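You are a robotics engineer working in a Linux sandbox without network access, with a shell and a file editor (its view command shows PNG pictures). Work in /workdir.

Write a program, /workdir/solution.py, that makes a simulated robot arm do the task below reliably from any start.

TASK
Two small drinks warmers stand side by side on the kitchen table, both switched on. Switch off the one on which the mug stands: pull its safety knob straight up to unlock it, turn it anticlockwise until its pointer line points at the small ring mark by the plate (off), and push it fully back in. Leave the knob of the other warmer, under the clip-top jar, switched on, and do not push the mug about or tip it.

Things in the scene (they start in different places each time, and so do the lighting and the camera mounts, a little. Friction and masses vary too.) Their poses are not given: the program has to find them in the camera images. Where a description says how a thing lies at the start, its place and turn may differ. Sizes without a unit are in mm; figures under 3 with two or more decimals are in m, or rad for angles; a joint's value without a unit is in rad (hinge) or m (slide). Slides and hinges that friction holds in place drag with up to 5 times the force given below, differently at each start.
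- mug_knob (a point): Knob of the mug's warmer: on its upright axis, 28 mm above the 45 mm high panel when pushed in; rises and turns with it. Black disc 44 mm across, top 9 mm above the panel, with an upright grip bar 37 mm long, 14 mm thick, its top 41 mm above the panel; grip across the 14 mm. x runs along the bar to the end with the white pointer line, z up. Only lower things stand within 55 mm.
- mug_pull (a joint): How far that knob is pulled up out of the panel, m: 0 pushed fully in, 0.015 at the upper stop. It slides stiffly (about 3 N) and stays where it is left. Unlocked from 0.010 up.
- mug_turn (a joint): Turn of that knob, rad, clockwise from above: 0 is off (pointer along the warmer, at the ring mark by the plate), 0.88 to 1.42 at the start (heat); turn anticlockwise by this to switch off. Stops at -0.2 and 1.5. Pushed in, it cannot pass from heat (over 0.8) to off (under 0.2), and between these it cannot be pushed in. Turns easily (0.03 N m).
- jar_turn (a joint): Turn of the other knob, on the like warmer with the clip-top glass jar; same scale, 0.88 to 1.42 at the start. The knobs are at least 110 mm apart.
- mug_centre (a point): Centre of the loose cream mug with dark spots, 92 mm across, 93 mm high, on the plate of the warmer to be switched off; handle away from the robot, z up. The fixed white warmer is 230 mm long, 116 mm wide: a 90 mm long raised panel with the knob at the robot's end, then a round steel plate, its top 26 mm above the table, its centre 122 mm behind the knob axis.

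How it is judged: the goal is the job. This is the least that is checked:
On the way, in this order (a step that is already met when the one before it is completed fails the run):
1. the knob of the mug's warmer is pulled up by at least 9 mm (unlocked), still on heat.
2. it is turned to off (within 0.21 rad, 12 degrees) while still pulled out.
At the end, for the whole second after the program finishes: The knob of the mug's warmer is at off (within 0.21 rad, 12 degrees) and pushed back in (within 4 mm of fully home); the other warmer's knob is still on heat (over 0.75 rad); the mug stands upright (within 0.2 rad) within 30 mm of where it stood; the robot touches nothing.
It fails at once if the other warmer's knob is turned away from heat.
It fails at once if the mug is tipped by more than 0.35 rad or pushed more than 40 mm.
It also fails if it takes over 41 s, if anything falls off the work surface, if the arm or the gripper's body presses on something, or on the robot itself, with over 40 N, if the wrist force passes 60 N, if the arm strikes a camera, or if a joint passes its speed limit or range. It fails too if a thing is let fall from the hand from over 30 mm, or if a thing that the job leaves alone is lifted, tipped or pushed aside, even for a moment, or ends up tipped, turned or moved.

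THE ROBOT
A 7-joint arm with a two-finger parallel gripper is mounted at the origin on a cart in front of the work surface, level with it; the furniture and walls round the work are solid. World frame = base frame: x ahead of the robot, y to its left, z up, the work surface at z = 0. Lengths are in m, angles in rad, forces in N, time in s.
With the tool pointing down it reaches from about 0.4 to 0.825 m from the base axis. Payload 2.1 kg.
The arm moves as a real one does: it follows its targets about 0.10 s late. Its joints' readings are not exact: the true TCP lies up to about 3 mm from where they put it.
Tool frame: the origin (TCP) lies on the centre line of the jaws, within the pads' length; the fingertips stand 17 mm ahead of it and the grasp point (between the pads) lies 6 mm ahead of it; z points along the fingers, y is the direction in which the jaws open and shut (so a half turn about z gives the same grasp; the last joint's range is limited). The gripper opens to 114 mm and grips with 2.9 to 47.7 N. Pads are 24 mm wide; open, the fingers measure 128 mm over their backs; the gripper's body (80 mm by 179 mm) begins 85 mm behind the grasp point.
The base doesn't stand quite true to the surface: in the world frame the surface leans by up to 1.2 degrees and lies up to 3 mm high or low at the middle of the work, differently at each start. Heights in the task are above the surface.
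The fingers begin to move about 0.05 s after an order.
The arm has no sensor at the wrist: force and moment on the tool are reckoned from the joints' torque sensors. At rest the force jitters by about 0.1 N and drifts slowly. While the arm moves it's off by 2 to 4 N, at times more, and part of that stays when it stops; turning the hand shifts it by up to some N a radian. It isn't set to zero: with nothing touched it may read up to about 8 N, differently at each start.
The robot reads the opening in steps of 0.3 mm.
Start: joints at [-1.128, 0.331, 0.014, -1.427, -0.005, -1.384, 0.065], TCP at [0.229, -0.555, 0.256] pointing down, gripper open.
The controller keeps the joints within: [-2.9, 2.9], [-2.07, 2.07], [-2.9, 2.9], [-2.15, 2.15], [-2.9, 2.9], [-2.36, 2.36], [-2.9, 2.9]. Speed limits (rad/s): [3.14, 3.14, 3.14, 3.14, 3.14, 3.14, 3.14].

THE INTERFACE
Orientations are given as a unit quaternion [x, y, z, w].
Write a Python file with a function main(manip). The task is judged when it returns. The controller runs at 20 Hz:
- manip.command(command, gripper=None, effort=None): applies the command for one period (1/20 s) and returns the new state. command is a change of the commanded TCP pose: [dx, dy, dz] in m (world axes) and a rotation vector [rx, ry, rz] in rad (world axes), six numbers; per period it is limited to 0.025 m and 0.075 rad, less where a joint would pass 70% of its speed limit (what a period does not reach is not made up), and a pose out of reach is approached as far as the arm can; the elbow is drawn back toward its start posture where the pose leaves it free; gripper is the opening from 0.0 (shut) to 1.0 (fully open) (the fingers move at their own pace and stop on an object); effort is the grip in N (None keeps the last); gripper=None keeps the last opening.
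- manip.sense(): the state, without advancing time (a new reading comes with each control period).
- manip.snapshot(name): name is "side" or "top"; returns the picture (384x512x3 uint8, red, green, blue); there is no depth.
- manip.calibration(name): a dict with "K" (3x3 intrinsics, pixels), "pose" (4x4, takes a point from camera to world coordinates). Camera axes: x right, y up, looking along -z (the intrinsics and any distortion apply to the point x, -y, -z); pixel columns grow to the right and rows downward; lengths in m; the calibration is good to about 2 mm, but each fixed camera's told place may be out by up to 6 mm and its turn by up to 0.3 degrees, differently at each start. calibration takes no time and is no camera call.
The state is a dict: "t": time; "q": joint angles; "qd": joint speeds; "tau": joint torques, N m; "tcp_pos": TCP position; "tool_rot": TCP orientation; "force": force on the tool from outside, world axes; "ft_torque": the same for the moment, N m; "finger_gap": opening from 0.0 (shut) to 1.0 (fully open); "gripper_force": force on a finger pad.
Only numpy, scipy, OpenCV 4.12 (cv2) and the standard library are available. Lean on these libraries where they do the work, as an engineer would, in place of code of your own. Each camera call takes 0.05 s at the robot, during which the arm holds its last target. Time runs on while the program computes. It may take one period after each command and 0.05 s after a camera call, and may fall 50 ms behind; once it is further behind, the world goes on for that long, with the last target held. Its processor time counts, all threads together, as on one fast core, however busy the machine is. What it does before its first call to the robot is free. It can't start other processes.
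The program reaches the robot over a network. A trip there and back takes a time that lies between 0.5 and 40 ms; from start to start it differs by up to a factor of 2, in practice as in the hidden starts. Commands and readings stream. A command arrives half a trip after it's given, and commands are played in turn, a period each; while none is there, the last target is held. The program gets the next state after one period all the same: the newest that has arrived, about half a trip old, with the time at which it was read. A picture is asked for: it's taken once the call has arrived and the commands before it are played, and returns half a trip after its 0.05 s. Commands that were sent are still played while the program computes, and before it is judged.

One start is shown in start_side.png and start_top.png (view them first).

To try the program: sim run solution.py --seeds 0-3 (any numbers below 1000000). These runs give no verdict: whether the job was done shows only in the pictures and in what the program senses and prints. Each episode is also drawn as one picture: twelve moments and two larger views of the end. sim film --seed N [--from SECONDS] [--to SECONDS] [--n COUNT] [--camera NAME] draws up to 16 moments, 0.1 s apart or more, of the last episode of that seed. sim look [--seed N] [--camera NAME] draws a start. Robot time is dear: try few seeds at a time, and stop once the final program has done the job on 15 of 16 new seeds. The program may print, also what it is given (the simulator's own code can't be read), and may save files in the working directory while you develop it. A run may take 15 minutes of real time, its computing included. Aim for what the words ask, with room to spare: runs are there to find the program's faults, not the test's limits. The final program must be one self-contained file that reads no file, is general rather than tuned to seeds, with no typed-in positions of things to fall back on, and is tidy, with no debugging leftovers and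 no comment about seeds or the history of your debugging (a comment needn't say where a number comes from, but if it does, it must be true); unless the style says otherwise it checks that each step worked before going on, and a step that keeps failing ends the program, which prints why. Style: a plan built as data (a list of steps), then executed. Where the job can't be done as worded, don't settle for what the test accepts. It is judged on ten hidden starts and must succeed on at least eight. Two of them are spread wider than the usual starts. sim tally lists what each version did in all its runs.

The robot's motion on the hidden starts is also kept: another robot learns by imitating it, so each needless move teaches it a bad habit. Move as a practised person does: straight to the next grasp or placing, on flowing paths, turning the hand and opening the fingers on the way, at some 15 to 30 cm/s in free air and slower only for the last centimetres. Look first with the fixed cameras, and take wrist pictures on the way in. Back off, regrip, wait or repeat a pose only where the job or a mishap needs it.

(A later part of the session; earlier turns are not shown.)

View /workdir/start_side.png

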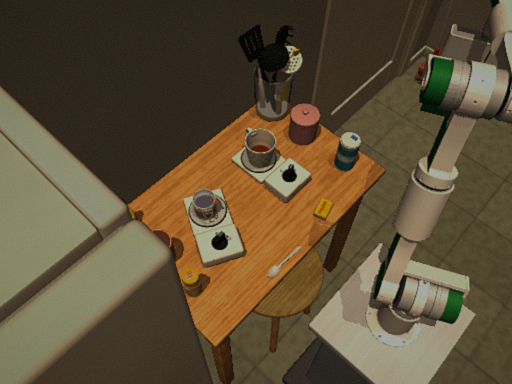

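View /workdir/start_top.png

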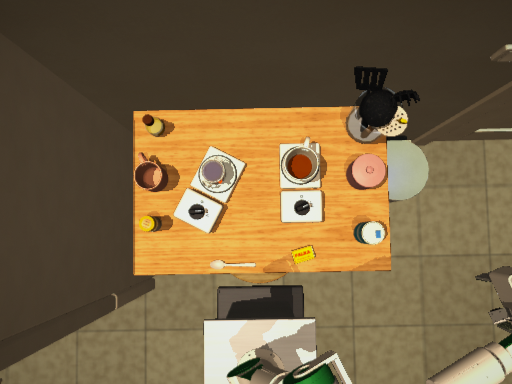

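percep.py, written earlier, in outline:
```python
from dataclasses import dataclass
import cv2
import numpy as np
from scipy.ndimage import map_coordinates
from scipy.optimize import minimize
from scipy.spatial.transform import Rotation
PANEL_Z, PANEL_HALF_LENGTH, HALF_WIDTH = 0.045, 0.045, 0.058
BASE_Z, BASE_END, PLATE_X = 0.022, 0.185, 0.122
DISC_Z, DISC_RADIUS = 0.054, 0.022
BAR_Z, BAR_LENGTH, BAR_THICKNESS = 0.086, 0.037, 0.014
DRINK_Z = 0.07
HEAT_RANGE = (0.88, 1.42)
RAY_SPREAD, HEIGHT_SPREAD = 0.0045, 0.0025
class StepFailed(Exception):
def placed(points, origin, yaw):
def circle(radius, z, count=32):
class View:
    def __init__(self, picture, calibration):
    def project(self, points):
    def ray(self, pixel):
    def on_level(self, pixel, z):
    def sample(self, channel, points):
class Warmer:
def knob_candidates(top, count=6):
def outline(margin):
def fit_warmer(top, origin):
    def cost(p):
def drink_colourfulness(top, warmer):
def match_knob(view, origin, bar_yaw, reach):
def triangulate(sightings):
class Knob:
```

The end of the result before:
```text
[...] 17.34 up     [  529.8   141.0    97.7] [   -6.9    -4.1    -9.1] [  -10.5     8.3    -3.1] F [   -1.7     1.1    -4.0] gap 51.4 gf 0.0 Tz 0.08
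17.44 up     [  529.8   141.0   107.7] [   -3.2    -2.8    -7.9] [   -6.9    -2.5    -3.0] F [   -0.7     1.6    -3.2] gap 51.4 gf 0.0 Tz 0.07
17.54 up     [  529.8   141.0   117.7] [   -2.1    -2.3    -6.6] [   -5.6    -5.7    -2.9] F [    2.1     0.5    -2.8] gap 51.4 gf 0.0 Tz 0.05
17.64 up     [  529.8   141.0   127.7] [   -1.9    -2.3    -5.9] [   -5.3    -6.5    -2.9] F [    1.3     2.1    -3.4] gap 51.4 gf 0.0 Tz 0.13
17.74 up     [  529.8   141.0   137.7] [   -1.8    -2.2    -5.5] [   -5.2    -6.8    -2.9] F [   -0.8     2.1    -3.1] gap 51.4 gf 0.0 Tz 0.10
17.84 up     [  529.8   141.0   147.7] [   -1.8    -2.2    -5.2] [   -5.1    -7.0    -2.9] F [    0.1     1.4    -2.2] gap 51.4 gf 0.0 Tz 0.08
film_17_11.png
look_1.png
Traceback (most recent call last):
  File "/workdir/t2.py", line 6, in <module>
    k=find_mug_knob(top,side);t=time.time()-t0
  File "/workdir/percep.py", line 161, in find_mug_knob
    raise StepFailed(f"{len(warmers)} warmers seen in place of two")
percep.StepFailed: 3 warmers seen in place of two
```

View /workdir/pics/film_17_11.png

```bash
cd /workdir; cat > t3.py <<'E'
import pickle,glob,time
from percep import *
for f in sorted(glob.glob('data/cap_*.pkl')):
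    d=pickle.load(open(f,'rb'))
    top=View(*d['top'])
    o=[]
    for c in knob_candidates(top):
        w=fit_warmer(top,c); o.append('(%.2f %.2f c%.2f m%.2f)'%(*c[:2],w.outline_contrast,match_knob(top,w.origin,w.yaw-1.15,3)[0]))
    print(f[9:15],*o)
E
python t3.py
```

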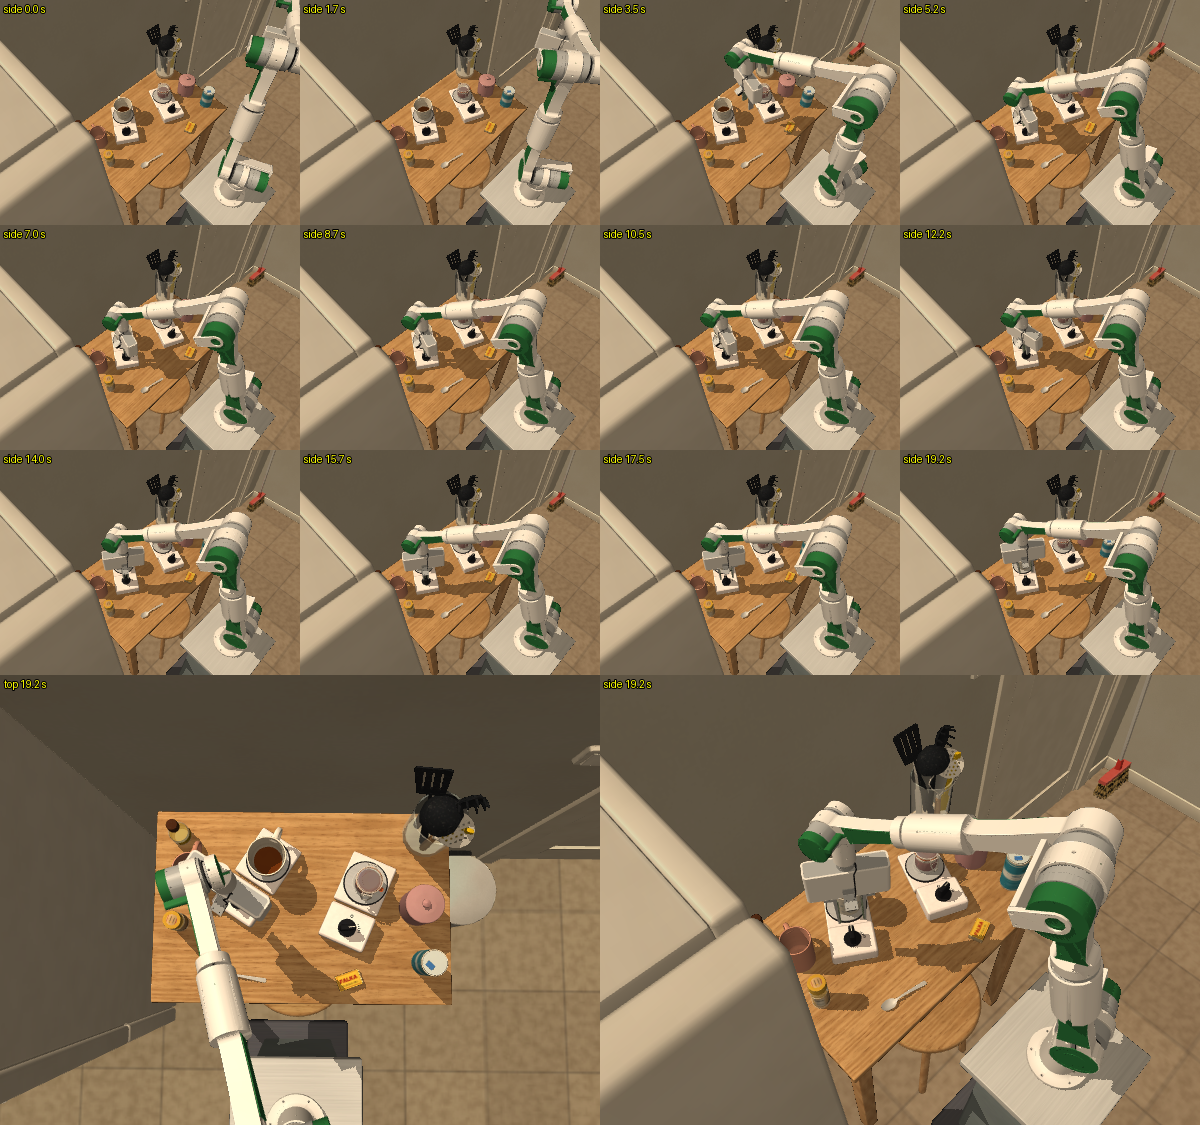

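```text
07fd27 (0.50 -0.08 c0.45 m0.97) (0.55 0.14 c0.42 m0.98) (0.42 0.24 c0.03 m0.51) (0.64 -0.08 c0.05 m0.63) (0.42 -0.26 c0.04 m0.50) (0.51 -0.24 c0.02 m0.48)
1e18af (0.43 -0.11 c0.41 m0.97) (0.51 0.07 c0.41 m0.97) (0.43 0.26 c0.03 m0.68) (0.55 -0.12 c0.13 m0.66) (0.58 0.30 c0.03 m0.49) (0.26 -0.63 c0.00 m0.55)
1ffb2c (0.42 0.10 c0.39 m0.97) (0.50 -0.15 c0.42 m0.96) (0.46 0.29 c0.01 m0.72) (0.26 0.31 c0.02 m0.60) (0.33 -0.12 c0.21 m0.15) (0.25 -0.62 c0.03 m-0.00)
2925af (0.51 0.18 c0.41 m0.97) (0.49 -0.10 c0.45 m0.98) (0.42 0.26 c0.05 m0.81) (0.71 0.31 c0.01 m0.73) (0.26 -0.62 c0.00 m0.57) (0.64 -0.35 c0.04 m0.70)
2cb20a (0.46 -0.12 c0.46 m0.95) (0.52 0.14 c0.40 m0.95) (0.40 0.22 c0.18 m0.72) (0.45 0.26 c0.03 m0.62) (0.76 -0.44 c0.03 m0.61) (0.60 0.28 c0.03 m0.54)
2fe26c (0.46 -0.15 c0.40 m0.98) (0.47 0.25 c0.43 m0.97) (0.37 -0.23 c0.06 m0.62) (0.53 -0.25 c0.04 m0.57) (0.25 -0.61 c0.00 m0.57) (0.26 0.31 c0.02 m0.62)
44b3a7 (0.47 -0.15 c0.44 m0.98) (0.51 0.09 c0.46 m0.97) (0.41 0.28 c0.04 m0.71) (0.70 0.27 c0.00 m0.63) (0.60 0.31 c0.01 m0.58) (0.25 -0.18 c0.01 m0.66)
4d030f (0.55 -0.05 c0.41 m0.97) (0.47 0.18 c0.43 m0.97) (0.47 -0.24 c0.03 m0.66) (0.38 -0.34 c0.02 m0.59) (0.60 -0.24 c0.03 m0.58) (0.26 0.31 c0.02 m0.63)
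4db5bf (0.52 -0.07 c0.45 m0.96) (0.45 0.18 c0.44 m0.95) (0.69 0.26 c0.01 m0.63) (0.47 0.28 c0.03 m0.57) (0.26 0.30 c0.02 m0.64) (0.03 0.03 c0.04 m0.58)
58f6d7 (0.47 -0.09 c0.44 m0.97) (0.53 0.08 c0.47 m0.97) (0.40 -0.23 c0.05 m0.60) (0.25 -0.18 c0.03 m0.65) (0.46 0.23 c0.01 m0.51) (0.33 -0.13 c0.08 m0.56)
68171f (0.44 0.08 c0.39 m0.98) (0.46 -0.15 c0.39 m0.98) (0.70 0.29 c0.01 m0.71) (0.46 -0.26 c0.04 m0.64) (0.59 -0.23 c0.02 m0.57) (0.77 -0.44 c0.03 m0.58)
7ceed7 (0.51 0.04 c0.39 m0.98) (0.53 -0.14 c0.44 m0.97) (0.43 0.30 c0.01 m0.53) (0.56 0.30 c0.01 m0.52) (0.67 -0.14 c0.11 m0.72) (0.42 -0.56 c0.03 m0.60)
9925b2 (0.43 -0.00 c0.45 m0.96) (0.42 0.21 c0.37 m0.96) (0.51 0.29 c0.03 m0.70) (0.71 0.25 c0.01 m0.67) (0.03 0.04 c0.04 m0.60) (0.51 0.26 c0.04 m0.73)
c94ab4 (0.44 0.12 c0.41 m0.97) (0.48 -0.09 c0.39 m0.98) (0.26 -0.62 c0.00 m0.58) (0.27 0.30 c0.01 m0.62) (0.58 0.30 c0.01 m0.51) (0.77 -0.43 c0.02 m0.58)
f2aaaf (0.42 0.07 c0.47 m0.98) (0.44 -0.08 c0.44 m0.96) (0.39 0.25 c0.04 m0.57) (0.55 0.09 c0.13 m0.68) (0.44 -0.27 c0.04 m0.54) (0.27 0.31 c0.02 m0.63)
f4f880 (0.45 0.14 c0.47 m0.97) (0.46 -0.08 c0.46 m0.97) (0.03 0.03 c0.05 m0.50) (0.44 -0.24 c0.06 m0.46) (0.58 0.13 c0.07 m0.66) (0.43 0.26 c0.04 m0.51)
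```

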